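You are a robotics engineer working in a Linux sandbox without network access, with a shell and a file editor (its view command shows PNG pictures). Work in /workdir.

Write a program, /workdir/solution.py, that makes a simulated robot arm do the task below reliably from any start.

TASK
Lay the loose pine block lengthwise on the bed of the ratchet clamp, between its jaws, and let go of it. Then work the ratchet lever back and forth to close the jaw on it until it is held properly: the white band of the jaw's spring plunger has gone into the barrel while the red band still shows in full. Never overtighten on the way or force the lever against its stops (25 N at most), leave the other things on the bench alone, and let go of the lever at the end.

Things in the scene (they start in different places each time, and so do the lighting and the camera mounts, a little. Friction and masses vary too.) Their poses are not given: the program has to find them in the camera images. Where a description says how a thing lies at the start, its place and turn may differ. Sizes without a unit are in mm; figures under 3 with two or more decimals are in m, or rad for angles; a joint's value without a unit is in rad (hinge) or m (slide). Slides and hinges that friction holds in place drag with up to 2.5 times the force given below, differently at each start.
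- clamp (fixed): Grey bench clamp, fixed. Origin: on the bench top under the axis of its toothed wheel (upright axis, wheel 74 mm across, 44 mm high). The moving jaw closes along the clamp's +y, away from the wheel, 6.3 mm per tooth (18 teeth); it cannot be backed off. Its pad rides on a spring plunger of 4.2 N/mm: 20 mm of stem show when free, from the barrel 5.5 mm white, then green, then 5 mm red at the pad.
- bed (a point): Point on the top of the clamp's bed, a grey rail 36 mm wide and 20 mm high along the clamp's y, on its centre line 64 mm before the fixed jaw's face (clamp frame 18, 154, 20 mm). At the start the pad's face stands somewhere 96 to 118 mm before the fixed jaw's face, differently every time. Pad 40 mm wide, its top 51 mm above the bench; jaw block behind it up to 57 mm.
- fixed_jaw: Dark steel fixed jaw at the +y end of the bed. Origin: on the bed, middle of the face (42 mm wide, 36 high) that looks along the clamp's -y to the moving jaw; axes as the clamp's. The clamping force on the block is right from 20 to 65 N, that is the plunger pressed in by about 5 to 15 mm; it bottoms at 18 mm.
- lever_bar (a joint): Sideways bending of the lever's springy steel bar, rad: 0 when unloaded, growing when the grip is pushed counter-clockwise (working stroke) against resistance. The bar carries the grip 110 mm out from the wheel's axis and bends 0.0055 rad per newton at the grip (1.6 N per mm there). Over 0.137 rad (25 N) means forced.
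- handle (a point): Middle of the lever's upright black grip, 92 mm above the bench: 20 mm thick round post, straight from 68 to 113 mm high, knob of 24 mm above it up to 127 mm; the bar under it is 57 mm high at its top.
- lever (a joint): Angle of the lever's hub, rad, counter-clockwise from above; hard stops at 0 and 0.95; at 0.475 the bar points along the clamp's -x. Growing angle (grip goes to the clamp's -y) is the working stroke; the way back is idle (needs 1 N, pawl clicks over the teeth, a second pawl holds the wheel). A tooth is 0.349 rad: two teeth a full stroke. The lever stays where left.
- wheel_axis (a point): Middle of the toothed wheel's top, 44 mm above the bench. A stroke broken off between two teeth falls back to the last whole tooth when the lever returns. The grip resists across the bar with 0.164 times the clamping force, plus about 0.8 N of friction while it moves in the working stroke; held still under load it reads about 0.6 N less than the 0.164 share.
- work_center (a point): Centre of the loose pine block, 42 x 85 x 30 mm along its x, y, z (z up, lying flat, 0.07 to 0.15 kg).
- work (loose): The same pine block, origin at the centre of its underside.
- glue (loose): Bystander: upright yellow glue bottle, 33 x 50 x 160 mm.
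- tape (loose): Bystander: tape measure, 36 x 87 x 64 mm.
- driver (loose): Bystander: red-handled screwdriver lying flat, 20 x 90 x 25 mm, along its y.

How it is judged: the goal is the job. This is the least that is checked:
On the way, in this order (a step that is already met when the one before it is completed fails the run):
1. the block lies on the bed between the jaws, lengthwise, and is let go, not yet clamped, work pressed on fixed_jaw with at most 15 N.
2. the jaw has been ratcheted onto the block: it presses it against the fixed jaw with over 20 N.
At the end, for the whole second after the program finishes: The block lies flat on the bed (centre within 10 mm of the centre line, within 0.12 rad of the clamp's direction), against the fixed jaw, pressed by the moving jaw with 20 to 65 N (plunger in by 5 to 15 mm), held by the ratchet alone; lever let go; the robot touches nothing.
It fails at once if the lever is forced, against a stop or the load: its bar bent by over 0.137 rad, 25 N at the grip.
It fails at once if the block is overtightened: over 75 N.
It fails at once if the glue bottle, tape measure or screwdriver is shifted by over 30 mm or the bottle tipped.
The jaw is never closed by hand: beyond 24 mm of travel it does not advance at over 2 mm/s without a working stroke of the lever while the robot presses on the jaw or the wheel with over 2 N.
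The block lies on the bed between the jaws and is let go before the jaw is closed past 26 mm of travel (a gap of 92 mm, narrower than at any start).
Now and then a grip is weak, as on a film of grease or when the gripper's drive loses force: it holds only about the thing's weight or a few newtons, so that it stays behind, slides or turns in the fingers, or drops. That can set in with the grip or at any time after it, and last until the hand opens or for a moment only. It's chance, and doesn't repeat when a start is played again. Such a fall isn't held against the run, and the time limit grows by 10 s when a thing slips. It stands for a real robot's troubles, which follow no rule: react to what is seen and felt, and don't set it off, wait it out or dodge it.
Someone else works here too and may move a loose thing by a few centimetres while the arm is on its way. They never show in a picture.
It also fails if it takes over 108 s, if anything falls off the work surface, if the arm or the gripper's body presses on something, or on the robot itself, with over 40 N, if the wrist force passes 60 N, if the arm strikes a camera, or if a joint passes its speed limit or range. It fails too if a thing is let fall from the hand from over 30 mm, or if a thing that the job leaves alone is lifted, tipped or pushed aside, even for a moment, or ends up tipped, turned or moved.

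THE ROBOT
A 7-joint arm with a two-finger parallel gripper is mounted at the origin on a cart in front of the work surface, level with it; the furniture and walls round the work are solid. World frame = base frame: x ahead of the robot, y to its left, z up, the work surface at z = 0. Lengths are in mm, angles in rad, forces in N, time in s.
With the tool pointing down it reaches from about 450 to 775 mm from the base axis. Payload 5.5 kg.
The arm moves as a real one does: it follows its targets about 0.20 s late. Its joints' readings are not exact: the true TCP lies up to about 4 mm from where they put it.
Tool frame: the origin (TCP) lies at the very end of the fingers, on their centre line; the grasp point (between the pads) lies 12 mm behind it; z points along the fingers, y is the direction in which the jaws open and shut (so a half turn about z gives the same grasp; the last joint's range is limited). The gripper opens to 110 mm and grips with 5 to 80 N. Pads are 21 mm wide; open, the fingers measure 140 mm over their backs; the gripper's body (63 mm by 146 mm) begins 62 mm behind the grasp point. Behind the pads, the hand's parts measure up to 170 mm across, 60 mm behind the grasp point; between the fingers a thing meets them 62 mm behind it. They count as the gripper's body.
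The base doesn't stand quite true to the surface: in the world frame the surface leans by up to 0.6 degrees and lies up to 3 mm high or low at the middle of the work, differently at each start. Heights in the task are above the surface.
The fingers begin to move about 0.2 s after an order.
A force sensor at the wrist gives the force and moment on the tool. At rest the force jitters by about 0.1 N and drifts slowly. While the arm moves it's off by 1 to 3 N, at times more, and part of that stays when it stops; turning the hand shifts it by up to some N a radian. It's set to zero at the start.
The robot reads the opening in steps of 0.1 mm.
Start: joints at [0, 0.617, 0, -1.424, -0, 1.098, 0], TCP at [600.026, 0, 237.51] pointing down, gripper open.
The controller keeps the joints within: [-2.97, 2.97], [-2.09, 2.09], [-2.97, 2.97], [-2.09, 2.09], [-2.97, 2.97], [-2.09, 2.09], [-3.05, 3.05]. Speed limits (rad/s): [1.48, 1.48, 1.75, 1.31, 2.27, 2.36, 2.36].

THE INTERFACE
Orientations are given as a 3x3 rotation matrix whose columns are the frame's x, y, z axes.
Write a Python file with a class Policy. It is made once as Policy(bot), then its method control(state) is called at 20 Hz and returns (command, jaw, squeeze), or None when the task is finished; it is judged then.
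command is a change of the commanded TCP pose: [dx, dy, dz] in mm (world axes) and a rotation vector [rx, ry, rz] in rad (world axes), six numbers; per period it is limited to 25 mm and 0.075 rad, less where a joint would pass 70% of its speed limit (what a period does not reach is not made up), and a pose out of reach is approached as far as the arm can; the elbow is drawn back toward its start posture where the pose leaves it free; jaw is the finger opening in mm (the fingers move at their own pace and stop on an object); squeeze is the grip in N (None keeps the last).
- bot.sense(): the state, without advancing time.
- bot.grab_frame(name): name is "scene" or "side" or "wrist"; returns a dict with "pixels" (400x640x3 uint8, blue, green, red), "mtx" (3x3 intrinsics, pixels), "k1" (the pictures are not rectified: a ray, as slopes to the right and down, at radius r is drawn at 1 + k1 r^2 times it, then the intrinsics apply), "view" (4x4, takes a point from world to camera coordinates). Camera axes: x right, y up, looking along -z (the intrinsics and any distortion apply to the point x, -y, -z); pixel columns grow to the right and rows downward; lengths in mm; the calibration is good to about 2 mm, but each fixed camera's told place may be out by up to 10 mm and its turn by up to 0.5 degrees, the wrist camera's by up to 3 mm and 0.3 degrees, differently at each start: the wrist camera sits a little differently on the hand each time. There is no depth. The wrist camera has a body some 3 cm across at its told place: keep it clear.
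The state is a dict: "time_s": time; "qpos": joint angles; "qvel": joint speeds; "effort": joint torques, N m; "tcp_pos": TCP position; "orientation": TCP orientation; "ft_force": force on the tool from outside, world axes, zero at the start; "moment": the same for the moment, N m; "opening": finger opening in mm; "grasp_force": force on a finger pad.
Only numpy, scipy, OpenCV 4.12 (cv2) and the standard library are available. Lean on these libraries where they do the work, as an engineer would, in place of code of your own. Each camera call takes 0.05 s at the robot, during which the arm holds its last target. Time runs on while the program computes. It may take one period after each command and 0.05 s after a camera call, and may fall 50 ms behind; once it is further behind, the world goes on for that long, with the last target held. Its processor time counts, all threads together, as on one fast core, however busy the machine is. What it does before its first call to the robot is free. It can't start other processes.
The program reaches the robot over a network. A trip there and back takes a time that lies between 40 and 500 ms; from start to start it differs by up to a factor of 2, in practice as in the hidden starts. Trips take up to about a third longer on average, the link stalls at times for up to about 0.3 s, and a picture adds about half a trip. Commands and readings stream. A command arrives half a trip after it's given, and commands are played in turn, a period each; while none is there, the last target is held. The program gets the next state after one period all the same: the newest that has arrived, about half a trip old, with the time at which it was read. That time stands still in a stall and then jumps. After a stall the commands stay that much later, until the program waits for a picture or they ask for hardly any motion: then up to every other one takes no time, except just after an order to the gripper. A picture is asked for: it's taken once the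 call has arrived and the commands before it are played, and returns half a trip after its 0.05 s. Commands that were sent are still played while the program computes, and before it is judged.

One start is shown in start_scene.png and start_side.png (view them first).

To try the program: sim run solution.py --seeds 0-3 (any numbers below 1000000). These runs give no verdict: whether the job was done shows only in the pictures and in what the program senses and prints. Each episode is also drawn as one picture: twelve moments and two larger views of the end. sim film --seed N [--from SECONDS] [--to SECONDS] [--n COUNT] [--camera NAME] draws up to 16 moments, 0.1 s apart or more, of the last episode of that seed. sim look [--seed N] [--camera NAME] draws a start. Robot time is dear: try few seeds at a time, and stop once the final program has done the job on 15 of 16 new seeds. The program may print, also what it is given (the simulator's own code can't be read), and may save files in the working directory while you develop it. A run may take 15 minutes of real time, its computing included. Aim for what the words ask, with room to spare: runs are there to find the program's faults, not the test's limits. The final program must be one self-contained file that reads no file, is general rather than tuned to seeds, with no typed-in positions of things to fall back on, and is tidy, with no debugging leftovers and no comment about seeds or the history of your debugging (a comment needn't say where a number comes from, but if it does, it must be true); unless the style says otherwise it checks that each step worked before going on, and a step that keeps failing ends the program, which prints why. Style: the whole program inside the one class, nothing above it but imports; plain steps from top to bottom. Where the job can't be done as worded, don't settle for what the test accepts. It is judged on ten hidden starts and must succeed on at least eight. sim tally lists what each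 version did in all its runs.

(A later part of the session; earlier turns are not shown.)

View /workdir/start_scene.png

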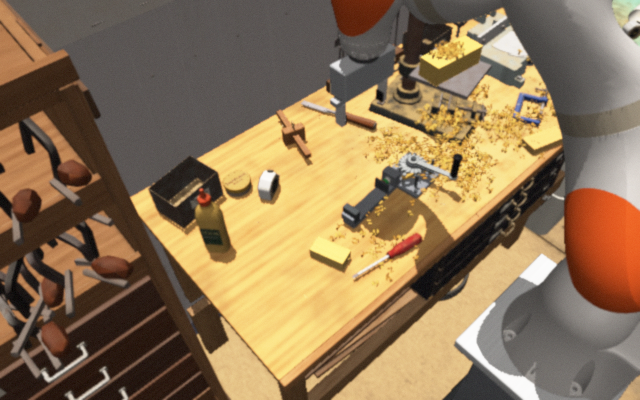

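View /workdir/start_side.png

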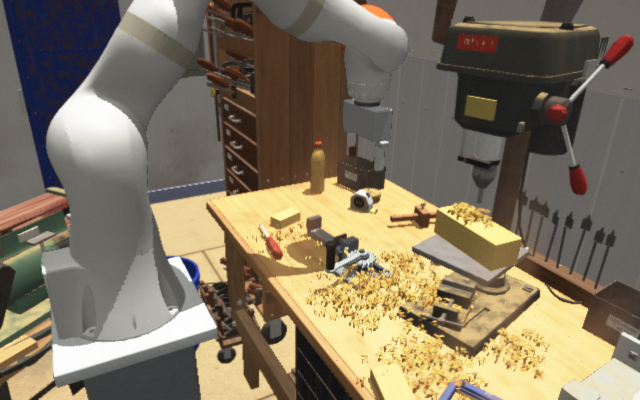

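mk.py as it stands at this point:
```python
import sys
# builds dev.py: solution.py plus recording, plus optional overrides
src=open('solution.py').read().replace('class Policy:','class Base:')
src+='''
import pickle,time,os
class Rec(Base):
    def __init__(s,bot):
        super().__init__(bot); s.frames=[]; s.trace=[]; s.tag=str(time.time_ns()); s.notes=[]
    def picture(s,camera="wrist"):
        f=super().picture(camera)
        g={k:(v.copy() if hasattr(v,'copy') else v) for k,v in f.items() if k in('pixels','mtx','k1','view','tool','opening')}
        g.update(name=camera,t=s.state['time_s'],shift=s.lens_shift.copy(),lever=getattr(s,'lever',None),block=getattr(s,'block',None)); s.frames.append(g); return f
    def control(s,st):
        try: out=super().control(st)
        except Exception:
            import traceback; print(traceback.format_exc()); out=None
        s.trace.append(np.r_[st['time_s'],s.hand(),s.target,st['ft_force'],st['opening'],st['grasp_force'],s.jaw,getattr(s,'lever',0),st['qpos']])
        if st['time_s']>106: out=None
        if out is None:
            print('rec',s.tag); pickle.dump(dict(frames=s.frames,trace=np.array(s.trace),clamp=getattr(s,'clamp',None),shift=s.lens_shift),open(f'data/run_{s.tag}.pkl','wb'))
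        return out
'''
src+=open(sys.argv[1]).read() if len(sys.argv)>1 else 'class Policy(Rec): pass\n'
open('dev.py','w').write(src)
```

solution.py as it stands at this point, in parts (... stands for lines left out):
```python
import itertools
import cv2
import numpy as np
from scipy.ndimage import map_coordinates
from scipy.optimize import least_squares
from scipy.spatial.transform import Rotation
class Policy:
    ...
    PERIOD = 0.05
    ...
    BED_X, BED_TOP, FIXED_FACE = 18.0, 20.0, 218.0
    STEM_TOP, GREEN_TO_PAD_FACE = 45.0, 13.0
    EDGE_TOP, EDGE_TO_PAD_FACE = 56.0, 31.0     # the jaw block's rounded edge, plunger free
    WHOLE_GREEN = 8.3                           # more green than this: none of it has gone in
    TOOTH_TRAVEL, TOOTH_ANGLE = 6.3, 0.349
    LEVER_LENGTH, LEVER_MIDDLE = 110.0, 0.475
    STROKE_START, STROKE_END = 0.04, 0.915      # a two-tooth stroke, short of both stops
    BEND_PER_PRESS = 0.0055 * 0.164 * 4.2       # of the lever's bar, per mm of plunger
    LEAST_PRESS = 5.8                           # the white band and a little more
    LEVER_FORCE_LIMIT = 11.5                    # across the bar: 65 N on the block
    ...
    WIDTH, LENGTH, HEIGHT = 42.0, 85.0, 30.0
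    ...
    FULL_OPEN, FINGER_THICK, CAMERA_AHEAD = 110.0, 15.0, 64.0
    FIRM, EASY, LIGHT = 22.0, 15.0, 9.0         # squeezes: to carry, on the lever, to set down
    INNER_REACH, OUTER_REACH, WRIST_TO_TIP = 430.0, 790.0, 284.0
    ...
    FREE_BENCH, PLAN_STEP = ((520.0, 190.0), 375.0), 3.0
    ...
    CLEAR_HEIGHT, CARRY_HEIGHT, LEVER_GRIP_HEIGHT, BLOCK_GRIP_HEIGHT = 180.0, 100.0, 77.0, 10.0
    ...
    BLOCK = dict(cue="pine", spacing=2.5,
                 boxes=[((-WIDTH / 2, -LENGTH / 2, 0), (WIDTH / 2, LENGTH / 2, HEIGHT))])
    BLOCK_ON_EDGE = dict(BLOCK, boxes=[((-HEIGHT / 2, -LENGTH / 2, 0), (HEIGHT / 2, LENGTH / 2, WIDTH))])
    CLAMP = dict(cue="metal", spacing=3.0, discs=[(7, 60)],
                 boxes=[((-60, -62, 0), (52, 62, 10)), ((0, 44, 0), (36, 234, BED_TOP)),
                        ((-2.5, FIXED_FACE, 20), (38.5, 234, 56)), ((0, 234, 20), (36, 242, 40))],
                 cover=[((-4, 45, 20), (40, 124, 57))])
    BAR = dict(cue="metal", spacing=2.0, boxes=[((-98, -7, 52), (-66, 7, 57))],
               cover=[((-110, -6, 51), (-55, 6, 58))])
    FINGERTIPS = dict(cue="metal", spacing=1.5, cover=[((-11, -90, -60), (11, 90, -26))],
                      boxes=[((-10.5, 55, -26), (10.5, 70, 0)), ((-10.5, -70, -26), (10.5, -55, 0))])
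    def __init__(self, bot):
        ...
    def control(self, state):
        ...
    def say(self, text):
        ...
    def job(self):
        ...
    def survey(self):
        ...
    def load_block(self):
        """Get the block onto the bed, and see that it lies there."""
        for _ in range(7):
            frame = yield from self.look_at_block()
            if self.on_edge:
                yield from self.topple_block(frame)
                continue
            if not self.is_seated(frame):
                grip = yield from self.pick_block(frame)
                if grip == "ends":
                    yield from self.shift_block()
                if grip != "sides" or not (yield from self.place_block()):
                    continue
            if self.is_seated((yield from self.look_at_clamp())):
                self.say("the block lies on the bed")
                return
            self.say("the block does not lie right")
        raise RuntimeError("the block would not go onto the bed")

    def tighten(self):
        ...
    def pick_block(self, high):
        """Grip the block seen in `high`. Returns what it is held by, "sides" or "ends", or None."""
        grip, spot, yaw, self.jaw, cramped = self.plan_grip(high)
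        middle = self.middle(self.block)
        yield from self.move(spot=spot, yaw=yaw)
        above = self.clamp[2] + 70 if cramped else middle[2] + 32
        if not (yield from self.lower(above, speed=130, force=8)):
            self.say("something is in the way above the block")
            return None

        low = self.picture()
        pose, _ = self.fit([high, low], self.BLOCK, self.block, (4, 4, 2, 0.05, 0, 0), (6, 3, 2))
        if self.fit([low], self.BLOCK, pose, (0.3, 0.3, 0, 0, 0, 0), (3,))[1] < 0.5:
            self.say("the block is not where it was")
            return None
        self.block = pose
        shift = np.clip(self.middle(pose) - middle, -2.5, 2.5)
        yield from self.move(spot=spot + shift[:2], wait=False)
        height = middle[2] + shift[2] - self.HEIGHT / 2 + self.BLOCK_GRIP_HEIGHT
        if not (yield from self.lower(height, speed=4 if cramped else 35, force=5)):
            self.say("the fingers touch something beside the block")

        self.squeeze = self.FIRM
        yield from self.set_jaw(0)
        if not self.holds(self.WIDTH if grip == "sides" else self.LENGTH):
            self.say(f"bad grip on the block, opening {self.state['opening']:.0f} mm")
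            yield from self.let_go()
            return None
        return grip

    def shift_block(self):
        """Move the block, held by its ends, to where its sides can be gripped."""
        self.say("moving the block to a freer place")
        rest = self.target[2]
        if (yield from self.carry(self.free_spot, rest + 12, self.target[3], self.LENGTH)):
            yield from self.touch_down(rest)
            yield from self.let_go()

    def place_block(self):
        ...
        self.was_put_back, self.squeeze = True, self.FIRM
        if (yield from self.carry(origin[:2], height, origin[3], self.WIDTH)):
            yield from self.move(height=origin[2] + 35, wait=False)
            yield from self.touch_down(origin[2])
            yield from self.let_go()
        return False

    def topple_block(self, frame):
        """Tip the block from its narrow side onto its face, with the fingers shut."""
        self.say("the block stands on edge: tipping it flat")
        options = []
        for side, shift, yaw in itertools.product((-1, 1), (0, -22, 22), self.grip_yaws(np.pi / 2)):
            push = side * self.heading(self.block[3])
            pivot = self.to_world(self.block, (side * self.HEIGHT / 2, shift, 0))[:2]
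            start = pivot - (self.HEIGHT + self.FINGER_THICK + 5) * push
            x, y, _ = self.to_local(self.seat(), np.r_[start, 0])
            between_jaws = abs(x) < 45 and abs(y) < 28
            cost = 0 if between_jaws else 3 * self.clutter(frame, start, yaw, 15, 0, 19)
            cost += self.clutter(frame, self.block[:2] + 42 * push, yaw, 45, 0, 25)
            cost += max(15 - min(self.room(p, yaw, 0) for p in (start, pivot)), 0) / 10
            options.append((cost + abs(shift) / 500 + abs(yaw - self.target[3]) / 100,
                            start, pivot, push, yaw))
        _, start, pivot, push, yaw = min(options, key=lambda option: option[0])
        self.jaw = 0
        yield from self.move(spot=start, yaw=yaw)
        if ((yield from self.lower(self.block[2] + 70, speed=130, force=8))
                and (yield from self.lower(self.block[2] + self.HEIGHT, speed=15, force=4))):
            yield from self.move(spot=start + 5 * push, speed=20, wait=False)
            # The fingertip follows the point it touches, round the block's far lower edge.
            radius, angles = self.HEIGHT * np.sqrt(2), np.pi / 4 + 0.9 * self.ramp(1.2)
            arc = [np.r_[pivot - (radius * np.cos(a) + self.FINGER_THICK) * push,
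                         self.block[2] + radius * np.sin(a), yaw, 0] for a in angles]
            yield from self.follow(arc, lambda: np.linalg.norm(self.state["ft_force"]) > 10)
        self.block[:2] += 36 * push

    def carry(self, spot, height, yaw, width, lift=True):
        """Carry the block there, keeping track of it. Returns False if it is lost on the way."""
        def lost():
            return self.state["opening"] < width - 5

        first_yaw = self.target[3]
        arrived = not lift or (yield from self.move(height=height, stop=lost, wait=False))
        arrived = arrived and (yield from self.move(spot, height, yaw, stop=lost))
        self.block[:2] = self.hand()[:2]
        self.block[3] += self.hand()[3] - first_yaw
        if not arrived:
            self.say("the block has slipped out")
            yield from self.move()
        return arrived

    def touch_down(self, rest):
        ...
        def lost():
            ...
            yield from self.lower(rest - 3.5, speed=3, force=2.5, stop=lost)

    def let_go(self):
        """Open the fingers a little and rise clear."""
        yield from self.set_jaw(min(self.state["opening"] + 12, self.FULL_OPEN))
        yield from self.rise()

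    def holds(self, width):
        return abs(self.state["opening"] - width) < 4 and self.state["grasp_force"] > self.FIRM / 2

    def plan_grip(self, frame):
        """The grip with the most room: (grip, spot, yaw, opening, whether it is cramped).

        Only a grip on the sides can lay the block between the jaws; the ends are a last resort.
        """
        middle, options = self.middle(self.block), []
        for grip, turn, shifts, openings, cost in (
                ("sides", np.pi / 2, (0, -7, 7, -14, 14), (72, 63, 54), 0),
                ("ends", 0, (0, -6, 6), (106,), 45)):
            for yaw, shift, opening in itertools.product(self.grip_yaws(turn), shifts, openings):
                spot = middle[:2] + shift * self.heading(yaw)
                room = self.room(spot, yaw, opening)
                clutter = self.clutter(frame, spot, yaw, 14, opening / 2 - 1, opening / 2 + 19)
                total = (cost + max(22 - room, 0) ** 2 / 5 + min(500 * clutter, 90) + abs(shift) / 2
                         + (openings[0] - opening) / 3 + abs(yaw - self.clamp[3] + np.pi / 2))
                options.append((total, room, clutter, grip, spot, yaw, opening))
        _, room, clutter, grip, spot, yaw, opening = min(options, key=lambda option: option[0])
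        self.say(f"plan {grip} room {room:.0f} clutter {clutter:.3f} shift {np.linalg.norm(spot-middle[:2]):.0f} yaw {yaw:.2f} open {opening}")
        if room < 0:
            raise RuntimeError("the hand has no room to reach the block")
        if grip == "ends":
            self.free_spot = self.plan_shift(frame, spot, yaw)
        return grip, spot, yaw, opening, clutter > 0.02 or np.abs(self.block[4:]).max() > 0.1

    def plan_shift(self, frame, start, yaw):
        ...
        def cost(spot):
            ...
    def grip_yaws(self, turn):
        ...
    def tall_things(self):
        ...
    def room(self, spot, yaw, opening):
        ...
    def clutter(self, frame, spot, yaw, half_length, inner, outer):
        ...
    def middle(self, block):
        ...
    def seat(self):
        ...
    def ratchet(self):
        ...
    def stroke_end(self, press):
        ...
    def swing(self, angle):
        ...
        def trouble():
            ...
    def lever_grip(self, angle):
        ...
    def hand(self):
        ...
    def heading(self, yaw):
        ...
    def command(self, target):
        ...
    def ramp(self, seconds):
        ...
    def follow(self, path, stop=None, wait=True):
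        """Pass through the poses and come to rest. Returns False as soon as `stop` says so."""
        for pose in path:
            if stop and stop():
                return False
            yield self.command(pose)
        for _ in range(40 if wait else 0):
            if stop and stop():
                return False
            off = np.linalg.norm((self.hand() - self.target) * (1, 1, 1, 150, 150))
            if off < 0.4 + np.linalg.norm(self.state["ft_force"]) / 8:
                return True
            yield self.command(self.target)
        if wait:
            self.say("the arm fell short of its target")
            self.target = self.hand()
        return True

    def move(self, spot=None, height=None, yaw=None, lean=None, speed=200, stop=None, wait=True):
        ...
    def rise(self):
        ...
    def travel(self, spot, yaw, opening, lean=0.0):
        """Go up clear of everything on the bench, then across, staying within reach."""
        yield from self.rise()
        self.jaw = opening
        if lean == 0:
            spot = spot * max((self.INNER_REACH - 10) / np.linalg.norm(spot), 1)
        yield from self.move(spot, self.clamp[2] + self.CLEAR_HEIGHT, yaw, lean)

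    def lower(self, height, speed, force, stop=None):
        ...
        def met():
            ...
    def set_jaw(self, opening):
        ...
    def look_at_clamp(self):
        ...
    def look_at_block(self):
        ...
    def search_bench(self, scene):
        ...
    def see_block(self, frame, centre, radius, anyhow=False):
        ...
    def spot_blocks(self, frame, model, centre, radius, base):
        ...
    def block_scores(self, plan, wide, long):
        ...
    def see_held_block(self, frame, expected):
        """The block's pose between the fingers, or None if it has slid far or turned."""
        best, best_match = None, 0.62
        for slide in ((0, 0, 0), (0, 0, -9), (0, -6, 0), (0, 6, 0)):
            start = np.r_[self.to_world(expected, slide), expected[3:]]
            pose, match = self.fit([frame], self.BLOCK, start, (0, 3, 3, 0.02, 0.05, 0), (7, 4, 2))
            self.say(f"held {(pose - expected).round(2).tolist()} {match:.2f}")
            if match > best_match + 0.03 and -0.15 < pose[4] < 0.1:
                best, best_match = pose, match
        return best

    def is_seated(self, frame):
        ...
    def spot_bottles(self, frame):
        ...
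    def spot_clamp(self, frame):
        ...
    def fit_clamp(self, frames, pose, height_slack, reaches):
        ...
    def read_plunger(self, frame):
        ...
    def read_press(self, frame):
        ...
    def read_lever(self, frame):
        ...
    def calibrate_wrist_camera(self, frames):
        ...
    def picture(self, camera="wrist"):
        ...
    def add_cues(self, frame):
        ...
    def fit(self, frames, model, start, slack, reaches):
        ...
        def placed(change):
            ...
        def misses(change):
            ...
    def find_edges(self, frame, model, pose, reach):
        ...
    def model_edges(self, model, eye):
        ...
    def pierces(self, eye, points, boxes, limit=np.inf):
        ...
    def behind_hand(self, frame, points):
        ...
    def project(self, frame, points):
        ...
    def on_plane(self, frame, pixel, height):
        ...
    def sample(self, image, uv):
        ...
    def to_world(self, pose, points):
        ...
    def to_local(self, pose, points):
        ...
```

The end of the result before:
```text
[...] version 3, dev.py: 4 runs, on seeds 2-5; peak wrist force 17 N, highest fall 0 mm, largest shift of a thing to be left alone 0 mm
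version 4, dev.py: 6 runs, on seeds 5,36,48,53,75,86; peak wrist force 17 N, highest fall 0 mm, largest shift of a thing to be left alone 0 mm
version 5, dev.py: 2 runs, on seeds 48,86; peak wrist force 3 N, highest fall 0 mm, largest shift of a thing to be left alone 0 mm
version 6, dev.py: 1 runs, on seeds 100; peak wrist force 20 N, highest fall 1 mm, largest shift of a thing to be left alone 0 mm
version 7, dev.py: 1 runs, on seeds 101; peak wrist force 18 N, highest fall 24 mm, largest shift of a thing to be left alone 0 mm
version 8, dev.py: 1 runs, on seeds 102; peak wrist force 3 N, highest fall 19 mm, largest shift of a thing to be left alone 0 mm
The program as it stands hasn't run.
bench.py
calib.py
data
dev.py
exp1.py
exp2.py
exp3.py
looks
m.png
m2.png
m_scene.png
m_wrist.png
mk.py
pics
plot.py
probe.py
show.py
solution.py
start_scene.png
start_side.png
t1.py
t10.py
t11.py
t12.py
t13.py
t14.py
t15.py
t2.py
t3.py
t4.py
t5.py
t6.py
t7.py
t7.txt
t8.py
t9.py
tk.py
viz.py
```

```bash
cd /workdir && python3 - <<'E'
s=open('solution.py').read()
s=s.replace("best, best_match = None, 0.62","best, best_match = None, 0.57").replace("if match > best_match + 0.03 and -0.15","if match > best_match + 0.08 and -0.15")
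open('solution.py','w').write(s)
E
python3 mk.py exp3.py; sed -i "s/<DIST/<50/" dev.py; sim run dev.py --seeds 102
```

```text
seed 102: stopped at 95.17 s: the force at the wrist passed 60 N (95.17 s, 1.93 s of it while the program computed)
  peaks (forces smoothed over 0.04 s; joint_speed as a share of its limit): {'wrist_N': 65.12, 'joint_speed': 0.49}; upsets: ['work was moved 26 mm at 3.5 s']
  printed:
      1.8 s  merit 1.27 False [515.53, 325.08, -3.5, 0.31, 0.0, 0.0]
      1.8 s  clamp found, gap 97.9 mm
      5.0 s  merit 1.26 False [488.6, 334.99, -3.5, 0.32, 0.0, 0.0]
      5.0 s  plan sides room 144 clutter 0.000 shift 0 yaw -1.25 open 72
     12.8 s  TEST DROP
     13.4 s  the block has slipped out
     15.2 s  merit 1.02 True [557.33, 48.36, -3.5, 0.37, 0.0, 0.0]
     16.8 s  merit 1.19 True [557.43, 49.3, -3.5, 0.37, 0.0, 0.0]
     16.8 s  the block stands on edge: tipping it flat
     27.4 s  merit 1.13 True [525.47, 36.81, -3.5, 0.39, 0.0, 0.0]
     27.4 s  the block stands on edge: tipping it flat
     37.7 s  merit 1.22 True [493.66, 23.68, -3.5, 0.41, 0.0, 0.0]
     37.7 s  the block stands on edge: tipping it flat
     54.2 s  merit 1.19 True [462.13, 9.71, -3.5, 0.43, 0.0, 0.0]
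     54.2 s  the block stands on edge: tipping it flat
     70.3 s  merit 1.20 True [431.05, -4.98, -3.5, 0.45, 0.0, 0.0]
     70.3 s  the block stands on edge: tipping it flat
     86.2 s  merit 0.85 True [400.24, -20.09, -3.5, 0.45, 0.0, 0.0]
     86.2 s  the block stands on edge: tipping it flat
     89.4 s  the arm fell short of its target
     92.6 s  the arm fell short of its target
seed 102 drawn, picture: /workdir/pics/film_19_102.png
1 run
```

```bash
cd /workdir && sim film --seed 102 --from 17 --to 27 --n 16 --camera side
```

View /workdir/pics/film_19_102.png

```text
picture: /workdir/pics/part_4_102.png
```

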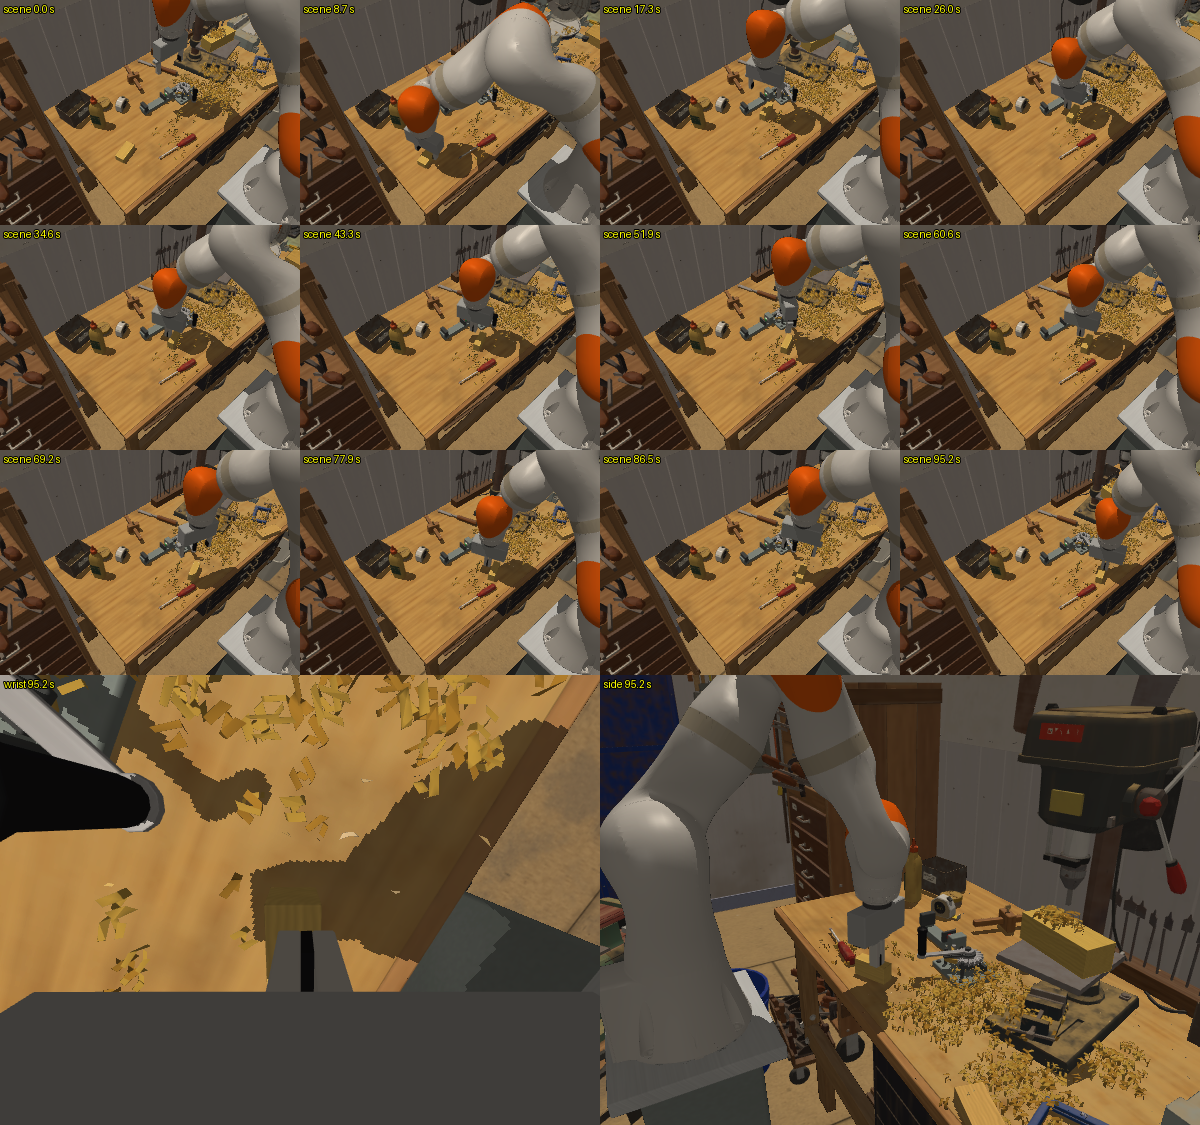

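```bash
cd /workdir && python3 - <<'E'
import glob,pickle,numpy as np
d=pickle.load(open(sorted(glob.glob('data/run_*.pkl'))[-2],'rb'))
f=[f for f in d['frames'] if f['name']=='wrist'][0]
print((np.linalg.inv(f['tool'])@np.linalg.inv(f['view'])).round(2))
print(d['clamp'], f['lever'], d['frames'][-1]['lever'])
for p in sorted(glob.glob('data/run_*.pkl')):
    d=pickle.load(open(p,'rb'))
    b=[f['block'] for f in d['frames'] if f.get('block') is not None]
    if b and d.get('clamp') is not None: print(np.round(d['clamp'][[0,1,3]],2), np.round(b[0][[0,1,3]],2), round(np.hypot(*b[0][:2])))
E
```

```text
[[   0.     -0.97   -0.26  -64.37]
 [  -1.     -0.     -0.      3.5 ]
 [  -0.      0.26   -0.97 -137.91]
 [   0.      0.      0.      1.  ]]
[ 5.91424833e+02 -4.68894275e+01 -3.39994107e+00  3.84804096e-02
  0.00000000e+00  0.00000000e+00] None 0.04
[5.9317e+02 4.0530e+01 3.0000e-02] [5.1275e+02 2.8964e+02 7.0000e-02] 589
[ 5.6817e+02 -3.6060e+01 -1.2000e-01] [583.58 382.37   1.98] 698
[5.9335e+02 4.0500e+01 3.0000e-02] [4.9507e+02 3.0018e+02 7.0000e-02] 579
[ 5.4236e+02  6.7010e+01 -1.2000e-01] [461.98 257.63   2.82] 529
[ 5.7659e+02 -7.8410e+01 -6.0000e-02] [491.69 203.64   2.36] 532
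[ 5.7661e+02 -7.8400e+01 -6.0000e-02] [489.95 204.2    2.39] 531
[ 4.8507e+02 -1.5312e+02  6.0000e-02] [476.12 255.16   2.56] 540
[5.4858e+02 1.0066e+02 1.4000e-01] [414.12 250.5    2.7 ] 484
[ 6.6432e+02 -3.6520e+01 -2.0000e-02] [410.16 329.71   2.39] 526
[ 6.6234e+02 -4.6570e+01  6.0000e-02] [608.99 262.14   2.73] 663
[ 5.3418e+02 -1.5056e+02 -3.0000e-02] [395.07 416.56   2.01] 574
[ 5.9865e+02 -1.7330e+01 -1.3000e-01] [510.17 253.5    1.15] 570
[ 5.9142e+02 -4.6890e+01  4.0000e-02] [5.4535e+02 3.0633e+02 1.3000e-01] 625
[ 6.0542e+02 -1.0747e+02 -5.0000e-02] [5.1553e+02 3.2508e+02 3.1000e-01] 609
```

```bash
cd /workdir && python3 - <<'E'
s=open('solution.py').read()
a=s.index("    def topple_block"); b=s.index("    def carry(")
s=s[:a]+'''    def turn_block_flat(self, frame):
        """Grip the block that stands on edge by its ends, and turn it past its balance."""
        self.say("the block stands on edge: turning it flat")
        middle = self.to_world(self.block, (0, 0, self.WIDTH / 2))

        def on_block(yaw, lean, back=-12):
            return np.r_[middle + back * np.r_[np.sin(lean) * self.heading(yaw), np.cos(lean)],
                         yaw, lean]

        options = []
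        for yaw, mean, way in itertools.product(self.grip_yaws(0), (0, -0.17, 0.17), (-1, 1)):
            leans = mean + way * np.array([-0.46, 0, 0.46])
            wrists = [np.hypot(*on_block(yaw, lean, self.WRIST_TO_TIP)[:2]) for lean in leans]
            room = min(self.room(on_block(yaw, lean, back)[:2], yaw, self.FULL_OPEN)
                       for lean in leans for back in (60, 130))
            landing = middle[:2] + 25 * way * self.heading(yaw)
            if room > 3 and self.INNER_REACH - 20 < min(wrists) and max(wrists) < self.OUTER_REACH:
                cost = (max(20 - room, 0) / 20 + 3 * self.clutter(frame, landing, yaw, 25, 0, 45)
                        + abs(mean) + abs(yaw - self.target[3]) / 20)
                options.append((cost, yaw, leans[0], leans[-1], landing))
        if not options or self.clutter(frame, middle[:2], self.block[3], 14, 52, 72) > 0.1:
            raise RuntimeError("the block stands on edge where the hand has no room to turn it")
        _, yaw, first, last, landing = min(options, key=lambda option: option[0])

        start = on_block(yaw, first)
        yield from self.move(spot=start[:2], yaw=yaw, lean=first)
        if not ((yield from self.lower(middle[2] + 45, speed=130, force=8))
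                and (yield from self.lower(start[2], speed=20, force=5))):
            return
        if (yield from self.grip_block(self.LENGTH)):
            yield from self.move(height=start[2] + 12, wait=False)
            end = on_block(yaw, last)
            yield from self.move(end[:2] + (landing - middle[:2]) / 2, end[2] + 12, lean=last)
            yield from self.touch_down(end[2] + 3.5)
            yield from self.let_go()
            self.block[:2] = landing

'''+s[b:]
s=s.replace("yield from self.topple_block(frame)","yield from self.turn_block_flat(frame)")
old=s[s.index("        self.squeeze = self.FIRM\n        yield from self.set_jaw(0)\n        if not self.holds"):s.index("    def shift_block")]
s=s.replace(old,'''        held = yield from self.grip_block(self.WIDTH if grip == "sides" else self.LENGTH)
        return grip if held else None

    def grip_block(self, width):
        """Shut the fingers. Says whether they hold something this wide; if not, they let go."""
        self.squeeze = self.FIRM
        yield from self.set_jaw(0)
        if abs(self.state["opening"] - width) < 4 and self.state["grasp_force"] > self.FIRM / 2:
            return True
        self.say(f"bad grip on the block, opening {self.state['opening']:.0f} mm")
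        yield from self.let_go()
        return False

''')
a=s.index("    def holds(");b=s.index("    def plan_grip")
s=s[:a]+s[b:]
s=s.replace('''        for _ in range(40 if wait else 0):''','''        for _ in range(70 if wait else 0):''')
s=s.replace('''        if wait:
            self.say("the arm fell short of its target")
            self.target = self.hand()
        return True
''','''        if wait and off > 3:
            raise RuntimeError("the arm cannot reach its target")
        return True
''')
s=s.replace('''            spot = spot * max((self.INNER_REACH - 10) / np.linalg.norm(spot), 1)
''','''            reach = np.linalg.norm(spot)
            spot = spot / reach * np.clip(reach, self.INNER_REACH - 10, self.OUTER_REACH - 20)
''')
open('solution.py','w').write(s)
E
python3 mk.py exp3.py; sed -i "s/<DIST/<50/" dev.py; sim run dev.py --seeds 102
```

```text
seed 102: ran (84.73 s, 2.17 s of it while the program computed)
  peaks (forces smoothed over 0.04 s; joint_speed as a share of its limit): {'wrist_N': 27.98, 'joint_speed': 0.51}; upsets: ['work was moved 26 mm at 3.5 s']
  printed:
      1.8 s  merit 1.27 False [515.53, 325.08, -3.5, 0.31, 0.0, 0.0]
      1.8 s  clamp found, gap 97.9 mm
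      4.9 s  merit 1.26 False [488.57, 334.99, -3.5, 0.32, 0.0, 0.0]
      4.9 s  plan sides room 144 clutter 0.000 shift 0 yaw -1.25 open 72
     12.7 s  TEST DROP
     13.3 s  the block has slipped out
     15.0 s  merit 1.05 True [554.83, 48.25, -3.5, 0.4, 0.0, 0.0]
     16.8 s  merit 1.19 True [555.0, 49.01, -3.5, 0.4, 0.0, 0.0]
     16.8 s  the block stands on edge: turning it flat
     28.7 s  merit 1.18 True [555.36, 48.94, -3.5, 0.41, 0.0, 0.0]
     28.7 s  the block stands on edge: turning it flat
     40.2 s  merit 1.18 True [555.1, 48.91, -3.5, 0.39, 0.0, 0.0]
     40.2 s  the block stands on edge: turning it flat
     52.2 s  merit 1.19 True [555.2, 48.87, -3.5, 0.41, 0.0, 0.0]
     52.2 s  the block stands on edge: turning it flat
     63.9 s  merit 1.18 True [555.31, 48.96, -3.5, 0.41, 0.0, 0.0]
     63.9 s  the block stands on edge: turning it flat
     75.4 s  merit 1.19 True [555.17, 48.92, -3.5, 0.4, 0.0, 0.0]
     75.4 s  the block stands on edge: turning it flat
     83.3 s  giving up: the block would not go onto the bed
    rec 1799223636227531142
seed 102 drawn, picture: /workdir/pics/film_20_102.png
1 run
```

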